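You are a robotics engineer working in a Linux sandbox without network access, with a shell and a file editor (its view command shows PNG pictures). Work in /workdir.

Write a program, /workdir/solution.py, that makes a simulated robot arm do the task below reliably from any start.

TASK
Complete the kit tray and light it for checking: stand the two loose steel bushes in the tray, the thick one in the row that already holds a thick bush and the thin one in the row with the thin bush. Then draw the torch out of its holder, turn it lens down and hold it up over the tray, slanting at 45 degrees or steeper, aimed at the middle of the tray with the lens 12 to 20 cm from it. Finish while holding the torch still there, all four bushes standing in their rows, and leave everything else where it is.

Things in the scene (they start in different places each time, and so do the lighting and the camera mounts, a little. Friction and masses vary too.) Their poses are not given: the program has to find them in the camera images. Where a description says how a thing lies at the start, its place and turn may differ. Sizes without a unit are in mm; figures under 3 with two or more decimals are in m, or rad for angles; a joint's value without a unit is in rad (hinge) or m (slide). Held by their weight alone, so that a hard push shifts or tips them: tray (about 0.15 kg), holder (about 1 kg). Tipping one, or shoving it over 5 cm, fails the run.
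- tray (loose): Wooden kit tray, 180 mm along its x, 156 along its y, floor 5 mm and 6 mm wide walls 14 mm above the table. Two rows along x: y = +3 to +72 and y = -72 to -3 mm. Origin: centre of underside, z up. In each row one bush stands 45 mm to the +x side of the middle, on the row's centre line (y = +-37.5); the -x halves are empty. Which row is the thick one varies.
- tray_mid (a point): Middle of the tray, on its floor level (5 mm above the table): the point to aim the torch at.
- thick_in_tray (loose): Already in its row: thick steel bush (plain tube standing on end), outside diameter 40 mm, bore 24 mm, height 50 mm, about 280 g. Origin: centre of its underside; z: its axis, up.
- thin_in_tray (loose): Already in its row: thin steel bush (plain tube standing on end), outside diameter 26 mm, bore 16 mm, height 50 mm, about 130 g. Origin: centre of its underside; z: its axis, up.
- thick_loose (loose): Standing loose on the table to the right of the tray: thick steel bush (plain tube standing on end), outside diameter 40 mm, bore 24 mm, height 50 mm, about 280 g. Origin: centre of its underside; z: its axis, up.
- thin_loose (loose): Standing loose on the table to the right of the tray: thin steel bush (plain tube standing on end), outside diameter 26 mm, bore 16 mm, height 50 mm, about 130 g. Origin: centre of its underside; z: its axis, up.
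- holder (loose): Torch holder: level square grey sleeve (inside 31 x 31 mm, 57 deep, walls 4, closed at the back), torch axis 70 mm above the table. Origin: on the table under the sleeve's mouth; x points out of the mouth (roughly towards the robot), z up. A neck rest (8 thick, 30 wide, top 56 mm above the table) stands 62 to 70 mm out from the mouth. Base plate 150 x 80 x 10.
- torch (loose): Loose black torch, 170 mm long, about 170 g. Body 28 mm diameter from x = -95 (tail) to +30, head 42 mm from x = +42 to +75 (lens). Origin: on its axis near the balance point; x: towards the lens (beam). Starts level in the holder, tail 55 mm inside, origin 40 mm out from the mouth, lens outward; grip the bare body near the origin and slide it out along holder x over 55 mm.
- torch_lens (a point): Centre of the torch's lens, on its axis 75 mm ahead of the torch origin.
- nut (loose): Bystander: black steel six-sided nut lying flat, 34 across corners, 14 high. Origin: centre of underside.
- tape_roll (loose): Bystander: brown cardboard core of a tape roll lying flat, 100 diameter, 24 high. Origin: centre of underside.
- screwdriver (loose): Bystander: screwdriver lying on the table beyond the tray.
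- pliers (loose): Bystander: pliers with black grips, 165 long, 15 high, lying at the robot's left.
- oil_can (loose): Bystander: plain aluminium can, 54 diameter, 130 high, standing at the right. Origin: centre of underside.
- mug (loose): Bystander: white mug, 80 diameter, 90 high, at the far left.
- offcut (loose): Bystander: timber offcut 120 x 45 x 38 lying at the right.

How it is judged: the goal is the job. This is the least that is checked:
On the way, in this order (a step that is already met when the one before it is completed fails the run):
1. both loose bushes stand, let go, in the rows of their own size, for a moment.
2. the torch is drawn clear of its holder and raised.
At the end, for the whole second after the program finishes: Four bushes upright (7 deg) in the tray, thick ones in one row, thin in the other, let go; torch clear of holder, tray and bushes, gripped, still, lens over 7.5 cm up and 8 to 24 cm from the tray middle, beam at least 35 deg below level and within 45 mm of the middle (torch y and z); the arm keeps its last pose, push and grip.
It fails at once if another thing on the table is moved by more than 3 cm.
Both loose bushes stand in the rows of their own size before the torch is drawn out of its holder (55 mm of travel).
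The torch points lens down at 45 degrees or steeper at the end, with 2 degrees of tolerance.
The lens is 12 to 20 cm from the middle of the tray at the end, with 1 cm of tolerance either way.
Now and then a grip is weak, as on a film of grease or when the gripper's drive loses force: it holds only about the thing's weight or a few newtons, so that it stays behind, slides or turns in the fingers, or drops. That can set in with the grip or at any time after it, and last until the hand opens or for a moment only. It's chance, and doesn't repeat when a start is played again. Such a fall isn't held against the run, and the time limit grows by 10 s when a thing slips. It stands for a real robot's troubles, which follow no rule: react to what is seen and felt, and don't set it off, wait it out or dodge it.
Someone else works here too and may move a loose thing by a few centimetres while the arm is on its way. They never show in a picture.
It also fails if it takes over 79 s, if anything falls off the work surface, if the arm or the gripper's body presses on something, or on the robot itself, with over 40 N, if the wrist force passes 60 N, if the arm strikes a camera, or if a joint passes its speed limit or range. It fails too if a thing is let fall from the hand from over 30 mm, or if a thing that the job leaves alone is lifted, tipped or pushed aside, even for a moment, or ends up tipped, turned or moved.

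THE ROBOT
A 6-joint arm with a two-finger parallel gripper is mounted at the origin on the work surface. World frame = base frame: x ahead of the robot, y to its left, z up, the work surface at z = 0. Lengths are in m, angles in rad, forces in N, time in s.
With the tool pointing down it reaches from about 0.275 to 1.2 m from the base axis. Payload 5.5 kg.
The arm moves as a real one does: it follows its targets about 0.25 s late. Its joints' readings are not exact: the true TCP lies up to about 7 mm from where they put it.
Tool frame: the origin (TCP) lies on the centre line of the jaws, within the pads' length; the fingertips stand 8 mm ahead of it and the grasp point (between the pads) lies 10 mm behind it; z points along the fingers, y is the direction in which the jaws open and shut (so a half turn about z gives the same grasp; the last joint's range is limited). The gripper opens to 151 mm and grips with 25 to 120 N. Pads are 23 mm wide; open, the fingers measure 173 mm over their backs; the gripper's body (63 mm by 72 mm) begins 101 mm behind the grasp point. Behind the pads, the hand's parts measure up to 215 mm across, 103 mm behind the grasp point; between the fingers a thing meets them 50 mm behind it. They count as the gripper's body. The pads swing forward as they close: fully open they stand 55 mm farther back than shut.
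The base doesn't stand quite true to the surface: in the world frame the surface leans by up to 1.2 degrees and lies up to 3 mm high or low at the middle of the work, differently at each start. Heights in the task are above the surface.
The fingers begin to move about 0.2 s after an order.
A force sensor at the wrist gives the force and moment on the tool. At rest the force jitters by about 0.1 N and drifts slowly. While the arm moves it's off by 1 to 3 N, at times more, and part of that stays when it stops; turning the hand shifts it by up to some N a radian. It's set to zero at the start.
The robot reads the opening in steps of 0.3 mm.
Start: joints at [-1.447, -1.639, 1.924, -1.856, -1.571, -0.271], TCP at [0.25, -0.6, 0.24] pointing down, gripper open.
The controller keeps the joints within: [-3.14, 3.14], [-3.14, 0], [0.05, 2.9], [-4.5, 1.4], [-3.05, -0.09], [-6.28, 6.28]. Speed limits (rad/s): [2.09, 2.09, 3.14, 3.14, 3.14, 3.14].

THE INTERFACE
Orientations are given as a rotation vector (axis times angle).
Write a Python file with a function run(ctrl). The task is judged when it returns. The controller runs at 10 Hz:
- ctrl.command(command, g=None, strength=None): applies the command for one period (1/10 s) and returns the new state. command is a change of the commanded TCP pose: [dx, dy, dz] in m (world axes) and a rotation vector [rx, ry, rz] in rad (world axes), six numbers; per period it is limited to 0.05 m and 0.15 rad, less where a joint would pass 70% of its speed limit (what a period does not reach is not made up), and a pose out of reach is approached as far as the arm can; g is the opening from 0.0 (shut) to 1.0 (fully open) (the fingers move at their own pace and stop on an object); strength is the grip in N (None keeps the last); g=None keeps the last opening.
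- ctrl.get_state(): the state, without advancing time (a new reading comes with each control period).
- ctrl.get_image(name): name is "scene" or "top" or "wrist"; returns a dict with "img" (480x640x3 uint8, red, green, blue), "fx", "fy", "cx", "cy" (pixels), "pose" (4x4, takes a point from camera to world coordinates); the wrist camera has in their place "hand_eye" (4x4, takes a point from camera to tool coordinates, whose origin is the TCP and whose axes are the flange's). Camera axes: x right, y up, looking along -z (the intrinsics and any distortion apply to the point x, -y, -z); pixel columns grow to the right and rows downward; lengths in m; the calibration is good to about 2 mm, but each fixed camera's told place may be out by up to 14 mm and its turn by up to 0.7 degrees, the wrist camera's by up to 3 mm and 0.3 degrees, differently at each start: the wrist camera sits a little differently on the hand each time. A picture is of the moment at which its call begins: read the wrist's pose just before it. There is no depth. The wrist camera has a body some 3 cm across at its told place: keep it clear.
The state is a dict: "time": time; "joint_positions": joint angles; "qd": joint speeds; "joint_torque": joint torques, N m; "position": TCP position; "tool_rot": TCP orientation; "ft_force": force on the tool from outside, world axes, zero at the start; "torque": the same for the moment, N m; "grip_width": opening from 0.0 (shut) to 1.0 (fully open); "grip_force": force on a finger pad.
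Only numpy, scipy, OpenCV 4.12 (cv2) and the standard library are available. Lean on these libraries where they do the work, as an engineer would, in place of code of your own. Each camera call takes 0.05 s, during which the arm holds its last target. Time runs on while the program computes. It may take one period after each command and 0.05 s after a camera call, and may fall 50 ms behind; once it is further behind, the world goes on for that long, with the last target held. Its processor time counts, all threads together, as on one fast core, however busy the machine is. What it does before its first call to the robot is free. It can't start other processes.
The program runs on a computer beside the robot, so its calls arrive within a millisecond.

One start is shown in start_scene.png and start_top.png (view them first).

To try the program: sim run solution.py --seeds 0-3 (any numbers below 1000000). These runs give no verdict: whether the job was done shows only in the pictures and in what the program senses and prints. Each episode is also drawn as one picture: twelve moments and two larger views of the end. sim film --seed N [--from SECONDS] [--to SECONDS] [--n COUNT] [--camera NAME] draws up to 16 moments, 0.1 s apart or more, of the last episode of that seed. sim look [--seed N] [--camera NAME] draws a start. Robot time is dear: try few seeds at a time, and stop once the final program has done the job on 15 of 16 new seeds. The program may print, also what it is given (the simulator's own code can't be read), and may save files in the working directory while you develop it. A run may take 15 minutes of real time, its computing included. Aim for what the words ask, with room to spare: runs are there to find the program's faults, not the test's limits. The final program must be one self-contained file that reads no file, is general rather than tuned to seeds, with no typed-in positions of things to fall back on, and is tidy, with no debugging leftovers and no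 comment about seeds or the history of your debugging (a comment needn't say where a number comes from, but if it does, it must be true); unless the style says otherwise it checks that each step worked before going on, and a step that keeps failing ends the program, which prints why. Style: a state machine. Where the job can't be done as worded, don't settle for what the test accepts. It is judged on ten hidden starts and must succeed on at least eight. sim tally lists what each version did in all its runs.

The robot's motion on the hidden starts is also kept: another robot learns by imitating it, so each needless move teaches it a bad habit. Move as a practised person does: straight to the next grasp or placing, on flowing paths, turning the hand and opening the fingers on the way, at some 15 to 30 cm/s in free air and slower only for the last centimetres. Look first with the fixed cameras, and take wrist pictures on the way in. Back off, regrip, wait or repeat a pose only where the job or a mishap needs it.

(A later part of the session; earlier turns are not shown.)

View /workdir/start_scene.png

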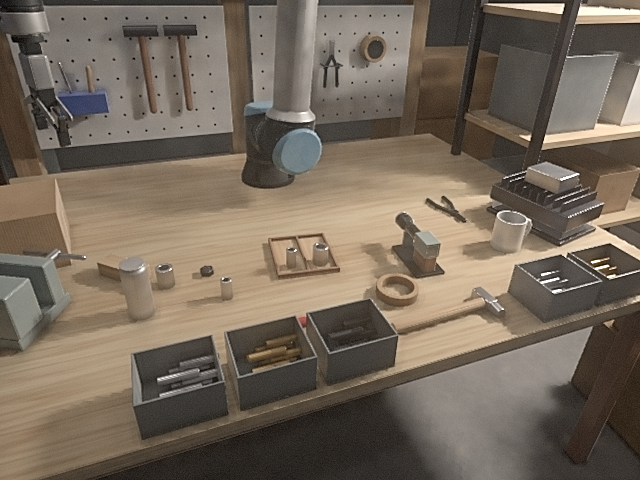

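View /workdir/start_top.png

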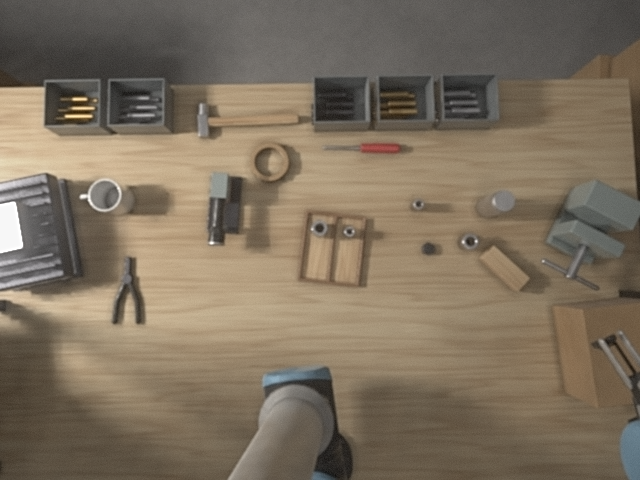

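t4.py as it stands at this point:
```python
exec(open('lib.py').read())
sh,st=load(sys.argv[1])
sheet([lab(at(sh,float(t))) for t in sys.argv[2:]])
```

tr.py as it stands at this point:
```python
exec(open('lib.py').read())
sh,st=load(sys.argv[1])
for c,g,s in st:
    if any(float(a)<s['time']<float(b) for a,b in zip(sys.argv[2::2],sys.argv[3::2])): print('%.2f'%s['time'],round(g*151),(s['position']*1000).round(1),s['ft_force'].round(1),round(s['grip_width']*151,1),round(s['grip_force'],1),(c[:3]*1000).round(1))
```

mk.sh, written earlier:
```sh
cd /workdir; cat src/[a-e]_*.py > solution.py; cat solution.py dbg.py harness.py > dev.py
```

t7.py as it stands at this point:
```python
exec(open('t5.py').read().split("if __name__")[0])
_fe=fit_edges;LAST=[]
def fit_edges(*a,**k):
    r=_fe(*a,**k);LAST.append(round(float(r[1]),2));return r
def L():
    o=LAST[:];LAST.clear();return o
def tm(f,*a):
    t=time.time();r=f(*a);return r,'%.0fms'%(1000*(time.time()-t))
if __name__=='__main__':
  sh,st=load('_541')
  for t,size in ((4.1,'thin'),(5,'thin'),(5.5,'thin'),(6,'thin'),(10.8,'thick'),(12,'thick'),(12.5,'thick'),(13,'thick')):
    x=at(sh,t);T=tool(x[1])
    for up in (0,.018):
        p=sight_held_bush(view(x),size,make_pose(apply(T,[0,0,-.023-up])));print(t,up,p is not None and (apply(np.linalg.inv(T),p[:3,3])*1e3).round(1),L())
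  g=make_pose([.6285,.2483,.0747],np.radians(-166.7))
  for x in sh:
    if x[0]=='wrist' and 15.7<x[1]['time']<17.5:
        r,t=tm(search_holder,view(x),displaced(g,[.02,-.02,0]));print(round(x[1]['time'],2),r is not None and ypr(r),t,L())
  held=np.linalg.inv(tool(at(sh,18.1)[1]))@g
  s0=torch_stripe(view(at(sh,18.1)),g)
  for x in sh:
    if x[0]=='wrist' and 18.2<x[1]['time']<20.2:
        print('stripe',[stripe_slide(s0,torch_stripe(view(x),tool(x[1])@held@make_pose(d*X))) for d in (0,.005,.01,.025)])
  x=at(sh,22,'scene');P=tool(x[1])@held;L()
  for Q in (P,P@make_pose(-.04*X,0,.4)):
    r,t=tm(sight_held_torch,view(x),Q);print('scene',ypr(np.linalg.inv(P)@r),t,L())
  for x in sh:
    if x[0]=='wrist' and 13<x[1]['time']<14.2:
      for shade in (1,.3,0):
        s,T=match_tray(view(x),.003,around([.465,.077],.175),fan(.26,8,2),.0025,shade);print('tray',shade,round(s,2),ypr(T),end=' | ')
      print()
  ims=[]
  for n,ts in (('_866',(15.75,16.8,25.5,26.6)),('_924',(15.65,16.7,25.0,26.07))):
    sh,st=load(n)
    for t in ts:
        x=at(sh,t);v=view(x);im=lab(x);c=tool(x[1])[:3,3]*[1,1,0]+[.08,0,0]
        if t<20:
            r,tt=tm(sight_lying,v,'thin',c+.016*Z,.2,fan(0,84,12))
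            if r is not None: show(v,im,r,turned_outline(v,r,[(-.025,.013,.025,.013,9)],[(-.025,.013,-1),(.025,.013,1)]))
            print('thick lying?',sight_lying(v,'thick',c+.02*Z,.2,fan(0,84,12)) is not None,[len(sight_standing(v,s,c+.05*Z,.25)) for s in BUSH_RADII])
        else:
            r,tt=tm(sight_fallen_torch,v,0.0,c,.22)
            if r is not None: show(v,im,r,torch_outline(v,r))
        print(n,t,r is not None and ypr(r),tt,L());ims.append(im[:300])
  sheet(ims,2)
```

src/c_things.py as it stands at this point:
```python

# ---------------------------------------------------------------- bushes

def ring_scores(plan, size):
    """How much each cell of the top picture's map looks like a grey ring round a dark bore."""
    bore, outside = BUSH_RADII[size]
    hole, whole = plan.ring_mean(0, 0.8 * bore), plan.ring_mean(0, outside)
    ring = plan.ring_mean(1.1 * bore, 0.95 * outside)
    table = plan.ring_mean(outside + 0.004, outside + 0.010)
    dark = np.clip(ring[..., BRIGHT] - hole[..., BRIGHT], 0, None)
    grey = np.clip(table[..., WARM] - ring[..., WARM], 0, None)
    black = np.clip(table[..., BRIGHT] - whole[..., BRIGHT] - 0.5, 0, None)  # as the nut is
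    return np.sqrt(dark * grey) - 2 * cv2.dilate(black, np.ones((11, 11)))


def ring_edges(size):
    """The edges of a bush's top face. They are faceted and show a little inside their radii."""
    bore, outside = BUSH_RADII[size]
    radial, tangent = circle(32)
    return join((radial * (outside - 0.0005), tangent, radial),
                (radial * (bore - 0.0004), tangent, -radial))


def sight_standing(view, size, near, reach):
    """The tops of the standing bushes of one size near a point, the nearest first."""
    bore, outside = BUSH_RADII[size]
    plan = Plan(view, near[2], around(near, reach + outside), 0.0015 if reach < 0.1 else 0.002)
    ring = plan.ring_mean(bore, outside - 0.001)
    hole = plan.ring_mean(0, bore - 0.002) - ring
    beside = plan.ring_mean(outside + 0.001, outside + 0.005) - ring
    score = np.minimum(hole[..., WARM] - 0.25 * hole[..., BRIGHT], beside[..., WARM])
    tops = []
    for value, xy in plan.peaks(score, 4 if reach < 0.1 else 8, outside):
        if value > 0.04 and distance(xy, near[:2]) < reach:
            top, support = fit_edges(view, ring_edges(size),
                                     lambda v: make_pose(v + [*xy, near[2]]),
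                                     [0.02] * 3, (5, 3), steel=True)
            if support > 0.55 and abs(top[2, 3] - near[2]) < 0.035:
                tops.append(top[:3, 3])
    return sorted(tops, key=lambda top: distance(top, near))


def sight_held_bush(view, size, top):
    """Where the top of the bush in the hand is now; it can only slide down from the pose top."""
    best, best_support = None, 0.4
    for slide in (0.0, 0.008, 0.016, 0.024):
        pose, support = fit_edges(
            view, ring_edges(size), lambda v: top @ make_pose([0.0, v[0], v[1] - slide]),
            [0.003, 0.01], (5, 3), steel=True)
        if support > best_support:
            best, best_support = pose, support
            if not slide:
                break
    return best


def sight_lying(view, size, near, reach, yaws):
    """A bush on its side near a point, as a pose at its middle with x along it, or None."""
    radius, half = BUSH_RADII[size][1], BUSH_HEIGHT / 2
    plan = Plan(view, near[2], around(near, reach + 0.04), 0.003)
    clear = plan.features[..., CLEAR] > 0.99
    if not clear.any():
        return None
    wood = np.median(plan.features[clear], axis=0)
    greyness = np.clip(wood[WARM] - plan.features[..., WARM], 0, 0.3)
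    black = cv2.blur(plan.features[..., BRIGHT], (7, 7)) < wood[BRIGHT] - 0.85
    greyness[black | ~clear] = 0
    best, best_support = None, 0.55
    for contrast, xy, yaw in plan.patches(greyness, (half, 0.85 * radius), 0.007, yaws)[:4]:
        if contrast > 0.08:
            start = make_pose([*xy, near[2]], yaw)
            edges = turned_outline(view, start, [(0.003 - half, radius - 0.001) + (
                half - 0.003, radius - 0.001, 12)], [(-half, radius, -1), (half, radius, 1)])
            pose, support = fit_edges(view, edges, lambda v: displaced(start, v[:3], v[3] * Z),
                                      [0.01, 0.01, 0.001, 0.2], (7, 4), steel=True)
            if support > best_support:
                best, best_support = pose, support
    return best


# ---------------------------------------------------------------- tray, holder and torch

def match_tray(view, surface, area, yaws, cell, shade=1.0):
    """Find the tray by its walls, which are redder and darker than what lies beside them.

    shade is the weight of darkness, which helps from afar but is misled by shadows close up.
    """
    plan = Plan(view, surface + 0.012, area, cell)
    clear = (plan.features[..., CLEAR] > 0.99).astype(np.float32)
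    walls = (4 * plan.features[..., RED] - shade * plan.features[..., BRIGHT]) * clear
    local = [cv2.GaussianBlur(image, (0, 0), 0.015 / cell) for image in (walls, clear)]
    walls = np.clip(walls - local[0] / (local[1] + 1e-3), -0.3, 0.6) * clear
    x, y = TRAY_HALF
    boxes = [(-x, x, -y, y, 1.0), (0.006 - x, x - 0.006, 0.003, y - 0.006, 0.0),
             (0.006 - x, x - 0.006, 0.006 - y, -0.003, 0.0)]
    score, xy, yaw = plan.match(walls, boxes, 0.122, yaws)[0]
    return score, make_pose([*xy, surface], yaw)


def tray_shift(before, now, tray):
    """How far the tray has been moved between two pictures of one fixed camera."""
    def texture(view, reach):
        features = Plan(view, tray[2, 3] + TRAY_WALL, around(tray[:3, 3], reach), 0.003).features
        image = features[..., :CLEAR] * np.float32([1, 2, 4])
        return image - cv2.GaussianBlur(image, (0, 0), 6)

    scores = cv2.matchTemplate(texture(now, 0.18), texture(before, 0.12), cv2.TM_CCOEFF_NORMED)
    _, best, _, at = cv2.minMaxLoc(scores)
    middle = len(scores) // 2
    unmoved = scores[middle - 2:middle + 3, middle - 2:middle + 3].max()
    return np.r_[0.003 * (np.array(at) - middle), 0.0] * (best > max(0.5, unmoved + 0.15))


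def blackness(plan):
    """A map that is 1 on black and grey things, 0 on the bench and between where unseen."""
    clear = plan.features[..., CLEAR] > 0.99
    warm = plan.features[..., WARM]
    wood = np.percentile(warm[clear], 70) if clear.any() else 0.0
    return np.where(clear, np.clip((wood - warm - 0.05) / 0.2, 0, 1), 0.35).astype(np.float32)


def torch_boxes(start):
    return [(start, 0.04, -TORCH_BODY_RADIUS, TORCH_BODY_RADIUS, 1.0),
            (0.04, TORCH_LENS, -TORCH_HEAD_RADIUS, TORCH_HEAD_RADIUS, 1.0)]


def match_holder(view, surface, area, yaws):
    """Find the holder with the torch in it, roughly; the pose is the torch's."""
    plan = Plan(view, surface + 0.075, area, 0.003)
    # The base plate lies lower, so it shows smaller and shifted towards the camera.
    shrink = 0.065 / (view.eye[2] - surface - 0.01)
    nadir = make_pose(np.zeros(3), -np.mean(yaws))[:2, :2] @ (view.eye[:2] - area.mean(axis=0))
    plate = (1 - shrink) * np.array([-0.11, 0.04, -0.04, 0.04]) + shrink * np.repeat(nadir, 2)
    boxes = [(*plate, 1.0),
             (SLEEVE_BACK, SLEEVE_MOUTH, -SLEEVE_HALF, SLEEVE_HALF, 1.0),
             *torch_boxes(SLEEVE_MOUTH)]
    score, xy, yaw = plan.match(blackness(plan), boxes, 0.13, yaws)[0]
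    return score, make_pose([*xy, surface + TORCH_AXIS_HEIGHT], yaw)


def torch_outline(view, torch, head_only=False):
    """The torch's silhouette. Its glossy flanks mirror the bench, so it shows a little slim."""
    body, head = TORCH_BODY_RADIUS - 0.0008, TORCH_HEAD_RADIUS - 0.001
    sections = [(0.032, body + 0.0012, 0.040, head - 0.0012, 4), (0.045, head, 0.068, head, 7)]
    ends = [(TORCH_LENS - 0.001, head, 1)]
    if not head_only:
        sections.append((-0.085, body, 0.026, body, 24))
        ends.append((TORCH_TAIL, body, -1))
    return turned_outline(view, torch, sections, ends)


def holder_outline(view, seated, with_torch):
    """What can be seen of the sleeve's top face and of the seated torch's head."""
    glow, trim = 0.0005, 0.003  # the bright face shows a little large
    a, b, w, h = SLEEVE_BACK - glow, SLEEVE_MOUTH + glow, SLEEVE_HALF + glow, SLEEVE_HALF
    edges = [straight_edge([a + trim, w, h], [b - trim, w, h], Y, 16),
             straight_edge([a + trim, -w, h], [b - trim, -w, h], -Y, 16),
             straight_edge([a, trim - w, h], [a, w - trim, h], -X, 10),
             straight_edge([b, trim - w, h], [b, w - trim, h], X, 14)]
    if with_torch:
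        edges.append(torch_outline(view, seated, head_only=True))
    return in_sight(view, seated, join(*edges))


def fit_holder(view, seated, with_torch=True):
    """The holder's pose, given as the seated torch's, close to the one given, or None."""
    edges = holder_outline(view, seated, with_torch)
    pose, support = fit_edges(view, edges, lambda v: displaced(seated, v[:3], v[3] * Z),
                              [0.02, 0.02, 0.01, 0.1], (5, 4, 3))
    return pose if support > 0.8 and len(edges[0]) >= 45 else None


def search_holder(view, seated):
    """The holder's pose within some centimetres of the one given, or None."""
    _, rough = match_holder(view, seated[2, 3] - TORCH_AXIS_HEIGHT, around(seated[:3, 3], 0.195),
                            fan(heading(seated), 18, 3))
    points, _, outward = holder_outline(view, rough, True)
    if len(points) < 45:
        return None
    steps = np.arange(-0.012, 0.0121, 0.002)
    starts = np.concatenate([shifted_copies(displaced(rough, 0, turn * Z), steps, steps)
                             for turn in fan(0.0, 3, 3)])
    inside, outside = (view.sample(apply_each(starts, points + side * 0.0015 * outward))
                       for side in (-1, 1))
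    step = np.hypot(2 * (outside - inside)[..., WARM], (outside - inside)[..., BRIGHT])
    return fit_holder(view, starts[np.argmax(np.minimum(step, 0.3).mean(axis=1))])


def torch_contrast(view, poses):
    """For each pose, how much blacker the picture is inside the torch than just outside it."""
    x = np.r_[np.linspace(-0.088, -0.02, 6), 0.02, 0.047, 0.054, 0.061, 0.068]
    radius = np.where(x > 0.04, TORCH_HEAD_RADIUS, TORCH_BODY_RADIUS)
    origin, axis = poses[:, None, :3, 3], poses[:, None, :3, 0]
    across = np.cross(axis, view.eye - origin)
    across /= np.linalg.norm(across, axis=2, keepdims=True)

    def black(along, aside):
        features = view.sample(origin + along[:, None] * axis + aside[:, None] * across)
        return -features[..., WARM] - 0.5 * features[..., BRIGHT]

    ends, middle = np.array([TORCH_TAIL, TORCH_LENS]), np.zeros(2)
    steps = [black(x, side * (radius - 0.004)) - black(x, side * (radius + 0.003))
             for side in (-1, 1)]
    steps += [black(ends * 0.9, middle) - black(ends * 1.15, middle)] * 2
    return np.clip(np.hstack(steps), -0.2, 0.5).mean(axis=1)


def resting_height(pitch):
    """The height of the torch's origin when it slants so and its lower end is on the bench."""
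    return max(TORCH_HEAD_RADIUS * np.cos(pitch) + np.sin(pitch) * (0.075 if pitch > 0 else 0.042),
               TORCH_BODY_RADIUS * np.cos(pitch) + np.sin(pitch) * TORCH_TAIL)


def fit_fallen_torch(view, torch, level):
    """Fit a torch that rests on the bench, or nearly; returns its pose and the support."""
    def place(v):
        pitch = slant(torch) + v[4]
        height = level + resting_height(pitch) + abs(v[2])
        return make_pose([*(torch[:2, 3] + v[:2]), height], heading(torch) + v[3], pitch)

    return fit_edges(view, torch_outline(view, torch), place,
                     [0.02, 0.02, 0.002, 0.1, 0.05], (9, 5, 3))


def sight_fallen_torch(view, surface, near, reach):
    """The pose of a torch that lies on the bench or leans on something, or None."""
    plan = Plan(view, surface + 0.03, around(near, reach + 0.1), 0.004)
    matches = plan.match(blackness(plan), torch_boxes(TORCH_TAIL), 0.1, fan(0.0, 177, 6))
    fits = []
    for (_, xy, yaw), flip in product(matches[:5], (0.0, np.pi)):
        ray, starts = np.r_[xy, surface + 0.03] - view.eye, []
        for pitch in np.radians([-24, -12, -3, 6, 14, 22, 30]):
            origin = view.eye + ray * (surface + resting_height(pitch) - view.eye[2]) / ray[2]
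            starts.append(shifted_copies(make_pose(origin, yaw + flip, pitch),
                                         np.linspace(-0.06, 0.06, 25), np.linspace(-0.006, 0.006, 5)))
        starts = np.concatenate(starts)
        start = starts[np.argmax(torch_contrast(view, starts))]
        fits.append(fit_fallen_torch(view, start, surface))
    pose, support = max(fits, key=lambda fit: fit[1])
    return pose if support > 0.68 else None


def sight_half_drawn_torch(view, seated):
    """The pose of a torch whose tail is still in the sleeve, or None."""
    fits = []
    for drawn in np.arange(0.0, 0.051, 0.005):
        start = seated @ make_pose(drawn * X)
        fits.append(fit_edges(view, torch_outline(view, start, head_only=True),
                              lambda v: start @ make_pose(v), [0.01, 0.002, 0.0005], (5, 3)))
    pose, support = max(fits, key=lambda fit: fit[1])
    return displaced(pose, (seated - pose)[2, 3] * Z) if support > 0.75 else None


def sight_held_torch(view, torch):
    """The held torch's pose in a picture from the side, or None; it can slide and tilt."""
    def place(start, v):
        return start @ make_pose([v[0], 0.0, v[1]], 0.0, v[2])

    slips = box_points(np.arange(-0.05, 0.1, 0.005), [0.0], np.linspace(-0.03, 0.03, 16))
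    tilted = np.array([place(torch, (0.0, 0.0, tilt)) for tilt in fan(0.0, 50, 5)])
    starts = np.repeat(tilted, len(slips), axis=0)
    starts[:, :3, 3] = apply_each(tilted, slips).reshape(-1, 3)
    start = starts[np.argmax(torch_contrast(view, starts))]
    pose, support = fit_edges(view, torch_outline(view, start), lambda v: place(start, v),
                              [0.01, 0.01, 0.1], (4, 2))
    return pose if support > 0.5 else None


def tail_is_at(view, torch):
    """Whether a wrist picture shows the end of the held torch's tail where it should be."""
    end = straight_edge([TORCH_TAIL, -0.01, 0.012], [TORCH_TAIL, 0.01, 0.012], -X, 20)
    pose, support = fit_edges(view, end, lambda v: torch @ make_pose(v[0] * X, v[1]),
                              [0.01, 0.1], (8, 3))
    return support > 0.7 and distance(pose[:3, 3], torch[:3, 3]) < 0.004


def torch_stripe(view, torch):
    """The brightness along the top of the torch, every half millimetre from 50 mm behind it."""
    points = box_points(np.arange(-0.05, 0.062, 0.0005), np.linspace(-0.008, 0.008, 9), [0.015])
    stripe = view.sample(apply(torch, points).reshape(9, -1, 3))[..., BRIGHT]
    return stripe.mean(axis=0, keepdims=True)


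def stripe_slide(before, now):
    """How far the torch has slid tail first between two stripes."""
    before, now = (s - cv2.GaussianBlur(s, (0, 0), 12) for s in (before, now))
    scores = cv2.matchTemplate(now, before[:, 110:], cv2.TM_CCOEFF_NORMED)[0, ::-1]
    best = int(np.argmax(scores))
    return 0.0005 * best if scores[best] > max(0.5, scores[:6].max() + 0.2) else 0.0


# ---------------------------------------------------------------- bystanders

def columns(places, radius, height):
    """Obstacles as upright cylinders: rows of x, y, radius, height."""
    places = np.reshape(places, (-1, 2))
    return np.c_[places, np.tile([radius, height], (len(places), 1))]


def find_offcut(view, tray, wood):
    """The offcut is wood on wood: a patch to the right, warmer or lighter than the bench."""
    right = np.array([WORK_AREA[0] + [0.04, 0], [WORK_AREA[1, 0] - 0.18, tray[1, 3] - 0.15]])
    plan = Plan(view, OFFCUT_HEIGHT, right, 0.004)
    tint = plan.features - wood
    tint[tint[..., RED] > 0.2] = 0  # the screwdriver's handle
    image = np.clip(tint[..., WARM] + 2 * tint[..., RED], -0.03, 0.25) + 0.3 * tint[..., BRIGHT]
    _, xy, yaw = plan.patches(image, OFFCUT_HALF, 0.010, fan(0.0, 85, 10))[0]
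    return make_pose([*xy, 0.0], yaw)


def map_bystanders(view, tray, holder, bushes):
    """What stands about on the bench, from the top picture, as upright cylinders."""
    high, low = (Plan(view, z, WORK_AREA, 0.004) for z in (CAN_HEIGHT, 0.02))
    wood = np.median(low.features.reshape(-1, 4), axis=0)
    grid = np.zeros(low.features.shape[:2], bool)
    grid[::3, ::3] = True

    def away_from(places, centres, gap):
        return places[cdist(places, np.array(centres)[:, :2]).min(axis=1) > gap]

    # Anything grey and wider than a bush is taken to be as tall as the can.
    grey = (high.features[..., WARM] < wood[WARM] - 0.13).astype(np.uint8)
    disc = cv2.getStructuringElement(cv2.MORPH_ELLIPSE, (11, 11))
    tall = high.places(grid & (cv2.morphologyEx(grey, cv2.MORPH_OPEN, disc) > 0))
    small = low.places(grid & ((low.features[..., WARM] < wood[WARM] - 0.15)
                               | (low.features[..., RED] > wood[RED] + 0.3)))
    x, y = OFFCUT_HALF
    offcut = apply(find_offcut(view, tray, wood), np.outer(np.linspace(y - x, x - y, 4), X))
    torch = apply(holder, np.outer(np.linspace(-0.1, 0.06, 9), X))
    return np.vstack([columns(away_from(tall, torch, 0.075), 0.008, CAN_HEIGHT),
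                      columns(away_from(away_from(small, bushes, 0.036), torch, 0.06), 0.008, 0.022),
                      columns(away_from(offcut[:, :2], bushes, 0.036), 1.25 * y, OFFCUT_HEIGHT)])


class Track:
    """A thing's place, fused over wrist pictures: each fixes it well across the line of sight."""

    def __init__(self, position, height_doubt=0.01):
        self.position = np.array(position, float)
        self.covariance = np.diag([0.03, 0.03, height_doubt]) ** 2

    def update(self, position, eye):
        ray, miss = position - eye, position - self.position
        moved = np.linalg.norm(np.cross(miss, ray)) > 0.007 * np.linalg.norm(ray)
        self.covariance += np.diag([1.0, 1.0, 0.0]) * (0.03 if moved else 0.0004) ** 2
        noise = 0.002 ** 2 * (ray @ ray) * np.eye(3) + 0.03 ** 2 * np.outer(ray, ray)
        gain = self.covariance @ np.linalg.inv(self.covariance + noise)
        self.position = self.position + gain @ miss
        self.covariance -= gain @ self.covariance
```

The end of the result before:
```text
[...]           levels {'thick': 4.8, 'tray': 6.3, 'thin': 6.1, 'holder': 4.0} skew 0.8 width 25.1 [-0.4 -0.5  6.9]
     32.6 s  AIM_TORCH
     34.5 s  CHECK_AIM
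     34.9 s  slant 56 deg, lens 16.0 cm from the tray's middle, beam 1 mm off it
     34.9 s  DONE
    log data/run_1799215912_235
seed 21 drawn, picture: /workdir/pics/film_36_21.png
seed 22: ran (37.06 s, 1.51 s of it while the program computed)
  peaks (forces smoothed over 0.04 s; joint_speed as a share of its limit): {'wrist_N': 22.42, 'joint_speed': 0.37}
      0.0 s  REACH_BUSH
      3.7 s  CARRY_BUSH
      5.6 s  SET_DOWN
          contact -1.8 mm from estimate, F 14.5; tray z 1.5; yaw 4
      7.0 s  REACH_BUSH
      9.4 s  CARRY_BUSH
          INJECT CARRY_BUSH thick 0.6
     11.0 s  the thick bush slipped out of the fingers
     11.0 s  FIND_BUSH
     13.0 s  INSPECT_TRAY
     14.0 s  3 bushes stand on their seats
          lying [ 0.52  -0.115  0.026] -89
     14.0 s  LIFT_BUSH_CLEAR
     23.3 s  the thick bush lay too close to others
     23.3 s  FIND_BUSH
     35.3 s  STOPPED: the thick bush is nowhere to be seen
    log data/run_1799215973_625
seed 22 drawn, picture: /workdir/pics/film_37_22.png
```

```bash
cd /workdir; python3 t4.py 973_625 14 15.5 17 23.5 25 27; python3 tr.py 973_625 17 23.4 | awk 'NR%3==0'; mv z.png z2.png; python3 t4.py 912_235 21.3 21.7 22.5 23.5 25 27.1
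```

View /workdir/z2.png

View /workdir/z.png

```text
17.24 66 [ 520.2 -114.8   37.9] [-0.4 -0.3  0.6] 65.9 0.0 [ 0.  0. -1.]
17.54 66 [ 520.2 -114.8   34.8] [-0.3 -0.4  0.1] 65.9 0.0 [ 0.  0. -1.]
17.84 66 [ 520.2 -114.8   31.7] [-0.4 -0.3  0.6] 65.9 0.0 [ 0.  0. -1.]
18.14 66 [ 520.2 -114.8   28.6] [-0.4  0.  -0.1] 65.9 0.0 [ 0.   0.  -0.7]
18.44 0 [ 520.2 -114.8   26.8] [ 0.3 -0.1  0.5] 65.9 0.0 [0. 0. 0.]
18.74 0 [ 520.7 -114.9   26.9] [0.1 1.2 6.5] 48.9 41.7 [0. 0. 0.]
19.04 0 [ 520.  -114.6   39. ] [-2.1 -0.5 -2.3] 49.4 13.0 [ 0.   0.  24.5]
19.34 0 [ 514.9 -128.9   91.3] [0.5 0.7 0.7] 0.3 0.0 [-13.1 -26.9   2.5]
19.64 0 [ 483.8 -193.9  113. ] [ 0.1 -0.   2. ] 0.0 0.0 [-13.1 -26.9  -2.4]
19.94 0 [ 448.  -267.7  105.3] [-0.5 -1.  -0.1] 0.0 0.0 [ -1.2  -2.4 -19.7]
20.24 0 [ 432.6 -296.4   65.6] [-0.7 -0.9  0.4] 0.0 0.0 [ 0.  -0.  -8.2]
20.54 0 [ 430.2 -299.6   39.3] [ 0.  -0.2 -0.1] -0.0 0.0 [0. 0. 0.]
20.84 0 [ 430.  -300.    34.4] [ 0.3 -0.4 -0.3] 0.0 0.0 [ 0.   0.  -1.6]
21.14 0 [ 430. -300.   32.] [0.2 0.  0.3] 0.0 0.0 [ 0.   0.  -0.8]
21.44 0 [ 430.  -300.    29.5] [-0.1 -0.1  0.6] 0.0 0.0 [ 0.   0.  -0.8]
21.74 0 [ 430. -300.   27.] [0.1 0.2 0.6] 0.0 0.0 [ 0.   0.  -0.8]
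22.04 0 [ 430.  -300.    24.6] [-0.3  0.   0.3] -0.0 0.0 [ 0.   0.  -0.8]
22.34 0 [ 430.  -300.    22.1] [-0.2 -0.1  0.2] -0.0 0.0 [ 0.   0.  -0.8]
22.64 0 [ 430.  -300.    19.7] [-0.2  0.1  0.1] 0.0 0.0 [ 0.   0.  -0.8]
22.94 0 [ 430.  -300.    17.2] [-0.2 -0.3  0.4] 0.0 0.0 [ 0.   0.  -0.2]
23.24 66 [ 430. -300.   16.] [-0.2 -0.1  0.3] 0.0 0.0 [0. 0. 0.]
```

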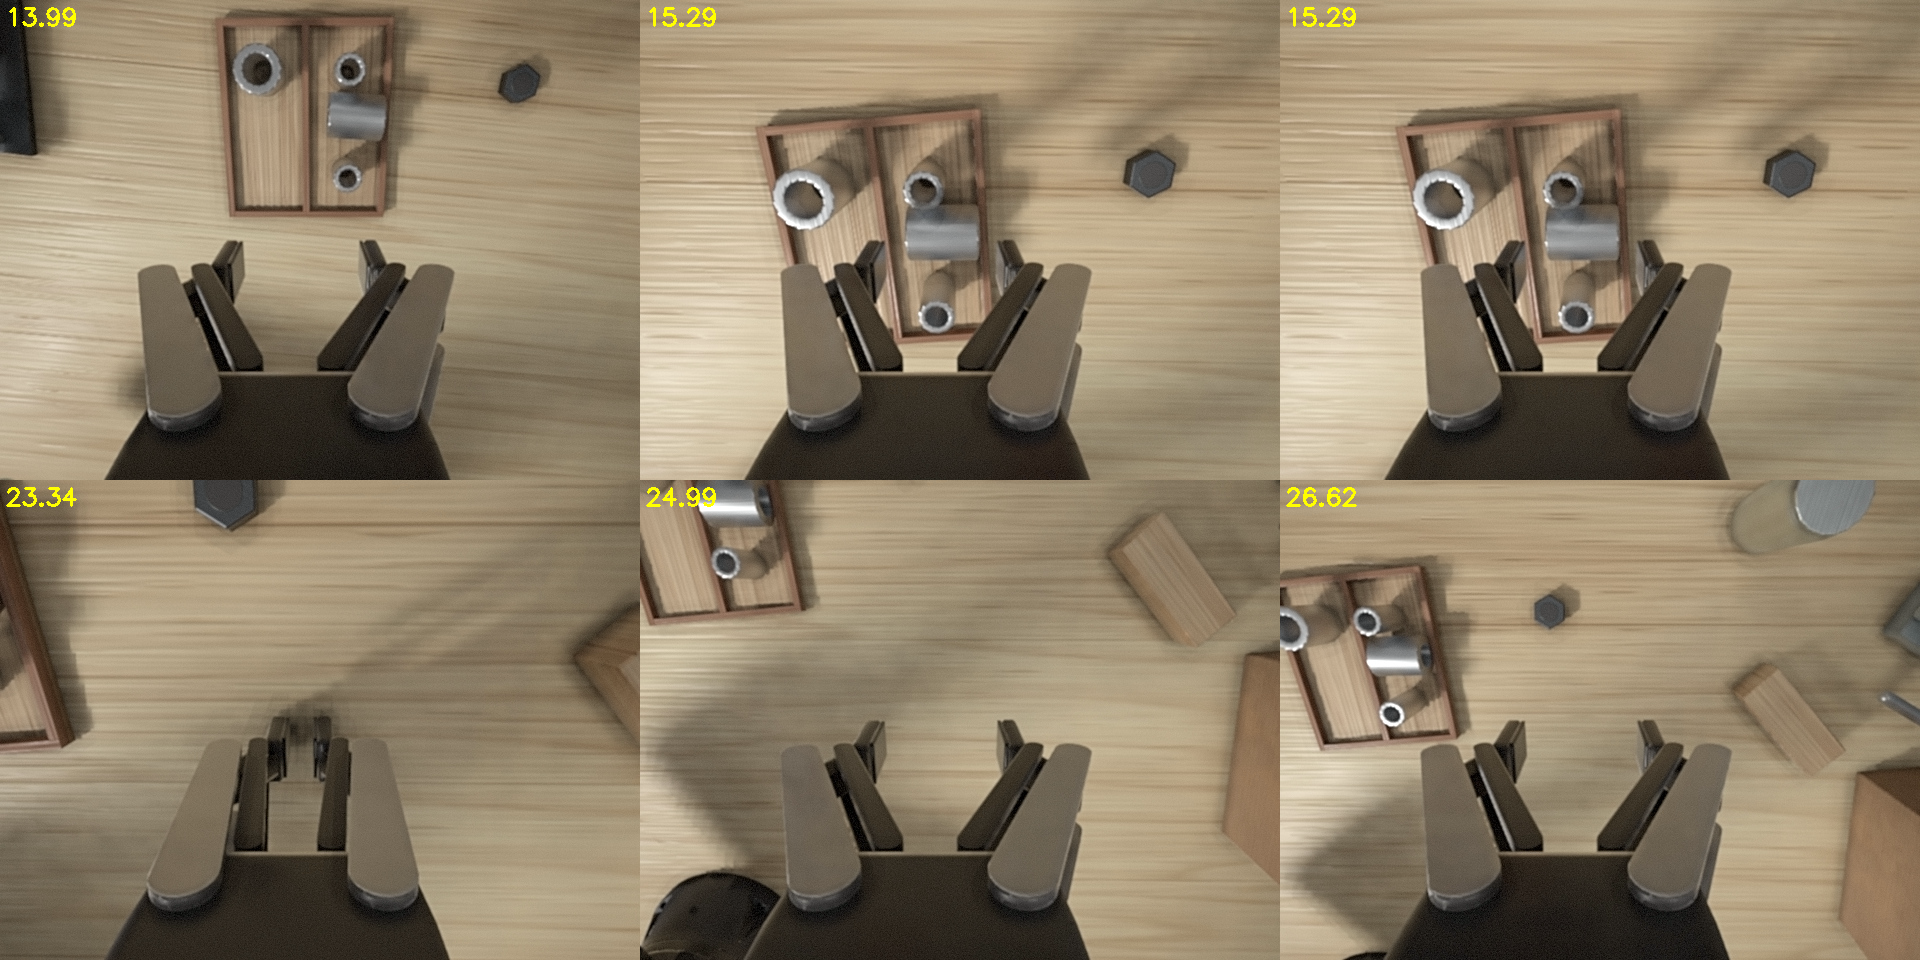

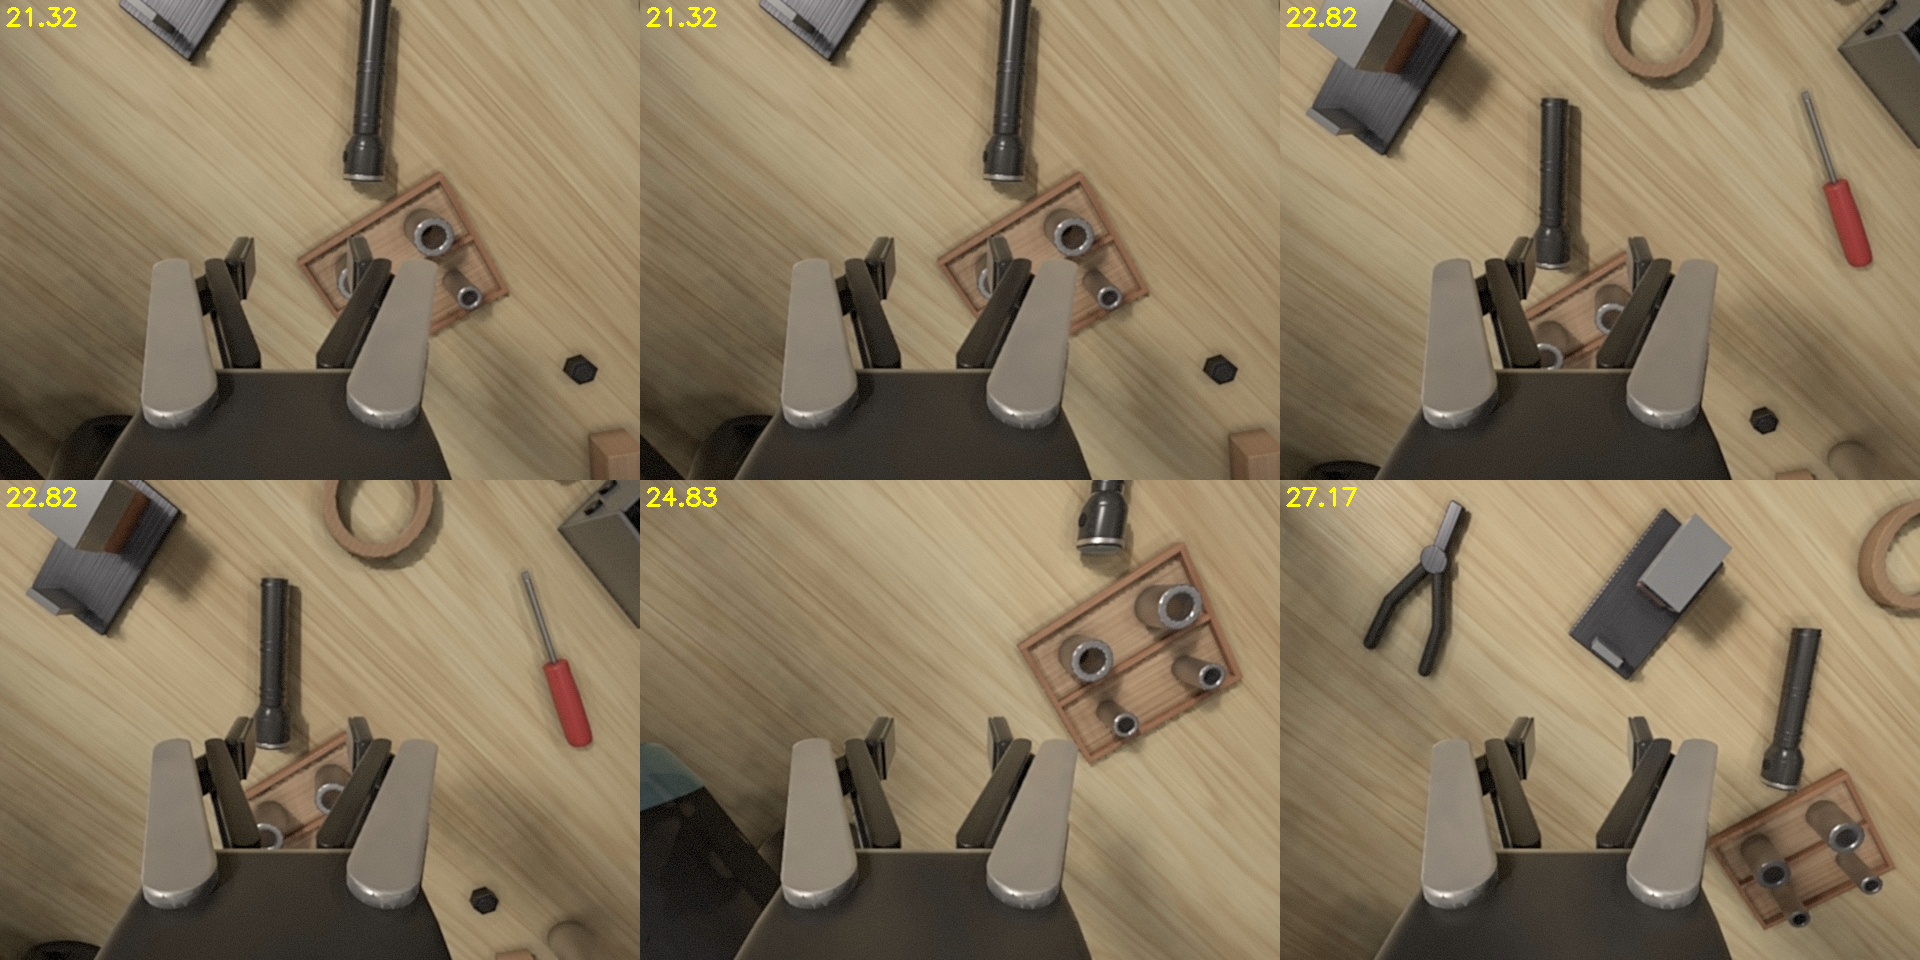

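```bash
cd /workdir; cat > t11.py <<'E'
exec(open('t7.py').read().split("\nif __name__")[0])
for n,ts,lev in (('912_235',(21.3,22.8,26.8,27.17),.005),('865_293',(21.2,21.6,22.5,23),.002),('146_866',(25.5,26.6),0),('121_924',(25,26.07),0)):
  sh,st=load(n)
  for t in ts:
    x=at(sh,t);v=view(x);c=apply(tool(x[1]),[.07,0,0])*[1,1,0]
    plan = Plan(v, lev + 0.03, around(c, 0.32), 0.004)
    m = plan.match(blackness(plan), torch_boxes(TORCH_TAIL), 0.1, fan(0.0, 177, 6))
    r,tt=tm(sight_fallen_torch,v,lev,c,.22)
    print(n,t,r is not None and ypr(r),tt,L(),[(round(a,2),b.round(2).tolist(),round(np.degrees(y))) for a,b,y in m[:5]])
E
python3 t11.py
```

```text
912_235 21.3 False 195ms [0.52, 0.37, 0.32, 0.51, 0.46, 0.32, 0.38, 0.6, 0.44, 0.27] [(0.79, [0.55, 0.1], -141), (0.76, [0.55, 0.1], -135), (0.73, [0.55, 0.1], -147), (0.73, [0.57, 0.11], 39), (0.71, [0.56, 0.11], 45)]
912_235 22.8 False 210ms [0.32, 0.66, 0.34, 0.61, 0.43, 0.51, 0.64, 0.32, 0.6, 0.4] [(0.62, [0.57, 0.11], 39), (0.62, [0.57, 0.11], 45), (0.61, [0.57, 0.11], 33), (0.61, [0.55, 0.1], -141), (0.59, [0.56, 0.1], -135)]
912_235 26.8 [ 553.4   97.8   23.8 -139.6   -2.9] 199ms [0.31, 0.89, 0.36, 0.92, 0.4, 0.71, 0.38, 0.92, 0.92, 0.59] [(0.76, [0.57, 0.12], 45), (0.73, [0.57, 0.12], 39), (0.68, [0.57, 0.12], 51), (0.65, [0.57, 0.12], 33), (0.64, [0.57, 0.12], -141)]
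912_235 27.17 [ 553.1   97.9   24.1 -139.4   -2.6] 200ms [0.53, 0.89, 0.38, 0.97, 0.4, 0.72, 0.37, 0.96, 0.98, 0.58] [(0.74, [0.57, 0.12], 45), (0.72, [0.58, 0.12], 39), (0.66, [0.57, 0.12], 51), (0.63, [0.58, 0.12], 33), (0.61, [0.57, 0.12], -141)]
865_293 21.2 [ 431.6  320.9   30.2 -152.5    5.6] 210ms [0.5, 0.64, 0.54, 0.8, 0.61, 0.59, 0.38, 0.6, 0.64, 0.49] [(0.57, [0.47, 0.34], 33), (0.56, [0.47, 0.34], 27), (0.56, [0.47, 0.34], 21), (0.52, [0.47, 0.34], 15), (0.51, [0.45, 0.33], -147)]
865_293 21.6 False 193ms [0.56, 0.66, 0.6, 0.68, 0.46, 0.61, 0.64, 0.5, 0.66, 0.52] [(0.57, [0.46, 0.34], 33), (0.56, [0.46, 0.34], 27), (0.55, [0.47, 0.34], 21), (0.52, [0.44, 0.33], -147), (0.52, [0.44, 0.33], -153)]
865_293 22.5 [ 431.5  319.6   39.8 -153.7   13.4] 212ms [0.54, 0.77, 0.48, 0.56, 0.39, 0.59, 0.68, 0.57, 0.18, 0.51] [(0.55, [0.47, 0.35], 27), (0.55, [0.47, 0.35], 33), (0.54, [0.48, 0.34], 21), (0.51, [0.39, 0.3], -153), (0.51, [0.48, 0.34], 15)]
865_293 23 False 192ms [0.41, 0.47, 0.27, 0.43, 0.2, 0.38, 0.2, 0.13, 0.13, 0.11] [(0.54, [0.5, 0.35], 27), (0.54, [0.5, 0.35], 21), (0.54, [0.5, 0.36], 33), (0.52, [0.5, 0.35], 15), (0.49, [0.56, 0.36], 171)]
146_866 25.5 [389.7 394.3  60.7 164.8  35.5] 205ms [0.6, 0.57, 0.39, 0.57, 0.56, 0.78, 0.49, 0.53, 0.67, 0.56] [(0.59, [0.35, 0.41], 165), (0.58, [0.45, 0.38], -15), (0.57, [0.44, 0.39], -9), (0.56, [0.45, 0.37], -21), (0.56, [0.39, 0.39], 171)]
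146_866 26.6 [395.3 391.8  45.7 164.3  19.1] 192ms [0.42, 0.81, 0.44, 0.64, 0.39, 0.48, 0.18, 0.2, 0.67, 0.49] [(0.62, [0.45, 0.37], -15), (0.62, [0.45, 0.37], -21), (0.59, [0.45, 0.38], -9), (0.54, [0.45, 0.38], -3), (0.54, [0.43, 0.38], 165)]
121_924 25 [ 486.6  243.7   18.8 -156.6   -2.9] 217ms [0.62, 0.39, 0.74, 0.47, 0.36, 0.66, 0.43, 0.34, 0.37, 0.74] [(0.83, [0.48, 0.24], -153), (0.79, [0.48, 0.24], -159), (0.75, [0.5, 0.25], 27), (0.74, [0.48, 0.24], -147), (0.73, [0.5, 0.25], 21)]
121_924 26.07 [ 486.8  243.6   19.1 -156.5   -2.9] 201ms [0.58, 0.74, 0.52, 0.7, 0.59, 0.51, 0.74, 0.58, 0.79, 0.41] [(0.69, [0.5, 0.26], 27), (0.66, [0.51, 0.26], 21), (0.64, [0.5, 0.26], 33), (0.62, [0.5, 0.26], -153), (0.61, [0.5, 0.26], -159)]
```

```bash
cd /workdir; python3 - <<'E'
s=open('src/c_things.py').read()
a=s.index("def fit_fallen_torch("); b=s.index("def sight_half_drawn_torch(")
s=s[:a]+'''def torch_guesses(view, torch, level, pitches, yaws, ahead, aside):
    """Resting poses that would show at about the same place in the picture as the one given."""
    ray, guesses = torch[:3, 3] - view.eye, []
    for pitch, yaw in product(pitches, yaws):
        origin = view.eye + ray * (level + resting_height(pitch) - view.eye[2]) / ray[2]
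        guesses.append(shifted_copies(make_pose(origin, yaw, pitch), ahead, aside))
    return np.concatenate(guesses)


def fit_fallen_torch(view, torch, level):
    """Fit a torch that rests on the bench, close to the pose given; returns it and the support."""
    guesses = torch_guesses(view, torch, level, fan(slant(torch), 6, 6), fan(heading(torch), 4, 2),
                            np.linspace(-0.006, 0.006, 5), np.linspace(-0.003, 0.003, 5))
    start = guesses[np.argmax(torch_contrast(view, guesses))]

    def place(v):
        pitch = slant(start) + v[4]
        height = level + resting_height(pitch) + v[2]
        return make_pose([*(start[:2, 3] + v[:2]), height], heading(start) + v[3], pitch)

    return fit_edges(view, torch_outline(view, start), place,
                     [0.01, 0.01, 0.0007, 0.05, 0.05], (5, 4, 3))


def sight_fallen_torch(view, level, near, reach):
    """The pose of a torch that lies on the bench or leans on something, or None."""
    plan = Plan(view, level + 0.03, around(near, reach + 0.1), 0.004)
    matches = plan.match(blackness(plan), torch_boxes(TORCH_TAIL), 0.1, fan(0.0, 177, 6))
    fits = []
    for (_, xy, yaw), flip in product(matches[:5], (0.0, np.pi)):
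        guesses = torch_guesses(view, make_pose([*xy, level + 0.03]), level,
                                np.radians([-24, -12, -3, 6, 14, 22, 30]), [yaw + flip],
                                np.linspace(-0.06, 0.06, 25), np.linspace(-0.009, 0.009, 7))
        fits.append(fit_fallen_torch(view, guesses[np.argmax(torch_contrast(view, guesses))], level))
    pose, support = max(fits, key=lambda fit: fit[1])
    return pose if support > 0.66 else None


'''+s[b:]
open('src/c_things.py','w').write(s)
s=open('t11.py').read()
s=s.replace("for n,ts","ims=[]\nfor n,ts").replace(",[(round(a,2),b.round(2).tolist(),round(np.degrees(y))) for a,b,y in m[:5]])",")\n    im=lab(x)\n    if r is not None: show(v,im,r,torch_outline(v,r))\n    ims.append(im[:380])\nsheet(ims)")
open('t11.py','w').write(s)
E
sh mk.sh; python3 t11.py
```

View /workdir/z.png

```text
912_235 21.3 False 198ms [0.61, 0.36, 0.21, 0.48, 0.54, 0.4, 0.36, 0.61, 0.36, 0.2]
912_235 22.8 False 209ms [0.33, 0.61, 0.34, 0.58, 0.43, 0.62, 0.63, 0.36, 0.51, 0.42]
912_235 26.8 [ 553.    98.    24.5 -138.6   -1.3] 197ms [0.4, 0.92, 0.4, 0.93, 0.39, 0.91, 0.34, 0.92, 0.93, 0.38]
912_235 27.17 [ 552.8   98.    24.5 -138.6   -1.2] 190ms [0.39, 0.94, 0.4, 0.96, 0.38, 0.94, 0.34, 0.94, 0.97, 0.39]
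865_293 21.2 [ 433.3  323.1   20.4 -151.4   -2.9] 215ms [0.52, 0.68, 0.53, 0.71, 0.61, 0.68, 0.46, 0.62, 0.68, 0.49]
865_293 21.6 [ 430.9  318.2   50.3 -154.9   23.6] 221ms [0.49, 0.67, 0.53, 0.63, 0.41, 0.8, 0.68, 0.51, 0.64, 0.57]
865_293 22.5 [ 430.1  319.8   30.4 -153.     5.9] 219ms [0.46, 0.73, 0.46, 0.51, 0.42, 0.66, 0.64, 0.58, 0.17, 0.68]
865_293 23 [ 437.9  322.6   40.6 -154.1   14.4] 225ms [0.51, 0.77, 0.28, 0.78, 0.22, 0.41, 0.21, 0.13, 0.17, 0.12]
146_866 25.5 False 220ms [0.48, 0.59, 0.34, 0.52, 0.53, 0.6, 0.6, 0.58, 0.53, 0.43]
146_866 26.6 [394.  391.9  43.5 164.2  18.6] 215ms [0.47, 0.67, 0.47, 0.77, 0.33, 0.5, 0.23, 0.18, 0.58, 0.42]
121_924 25 [ 486.6  243.6   18.6 -156.6   -2.9] 201ms [0.76, 0.4, 0.74, 0.5, 0.4, 0.74, 0.44, 0.39, 0.34, 0.74]
121_924 26.07 [ 486.5  242.9   18.3 -156.5   -2.9] 208ms [0.58, 0.78, 0.52, 0.78, 0.58, 0.77, 0.78, 0.58, 0.78, 0.43]
```

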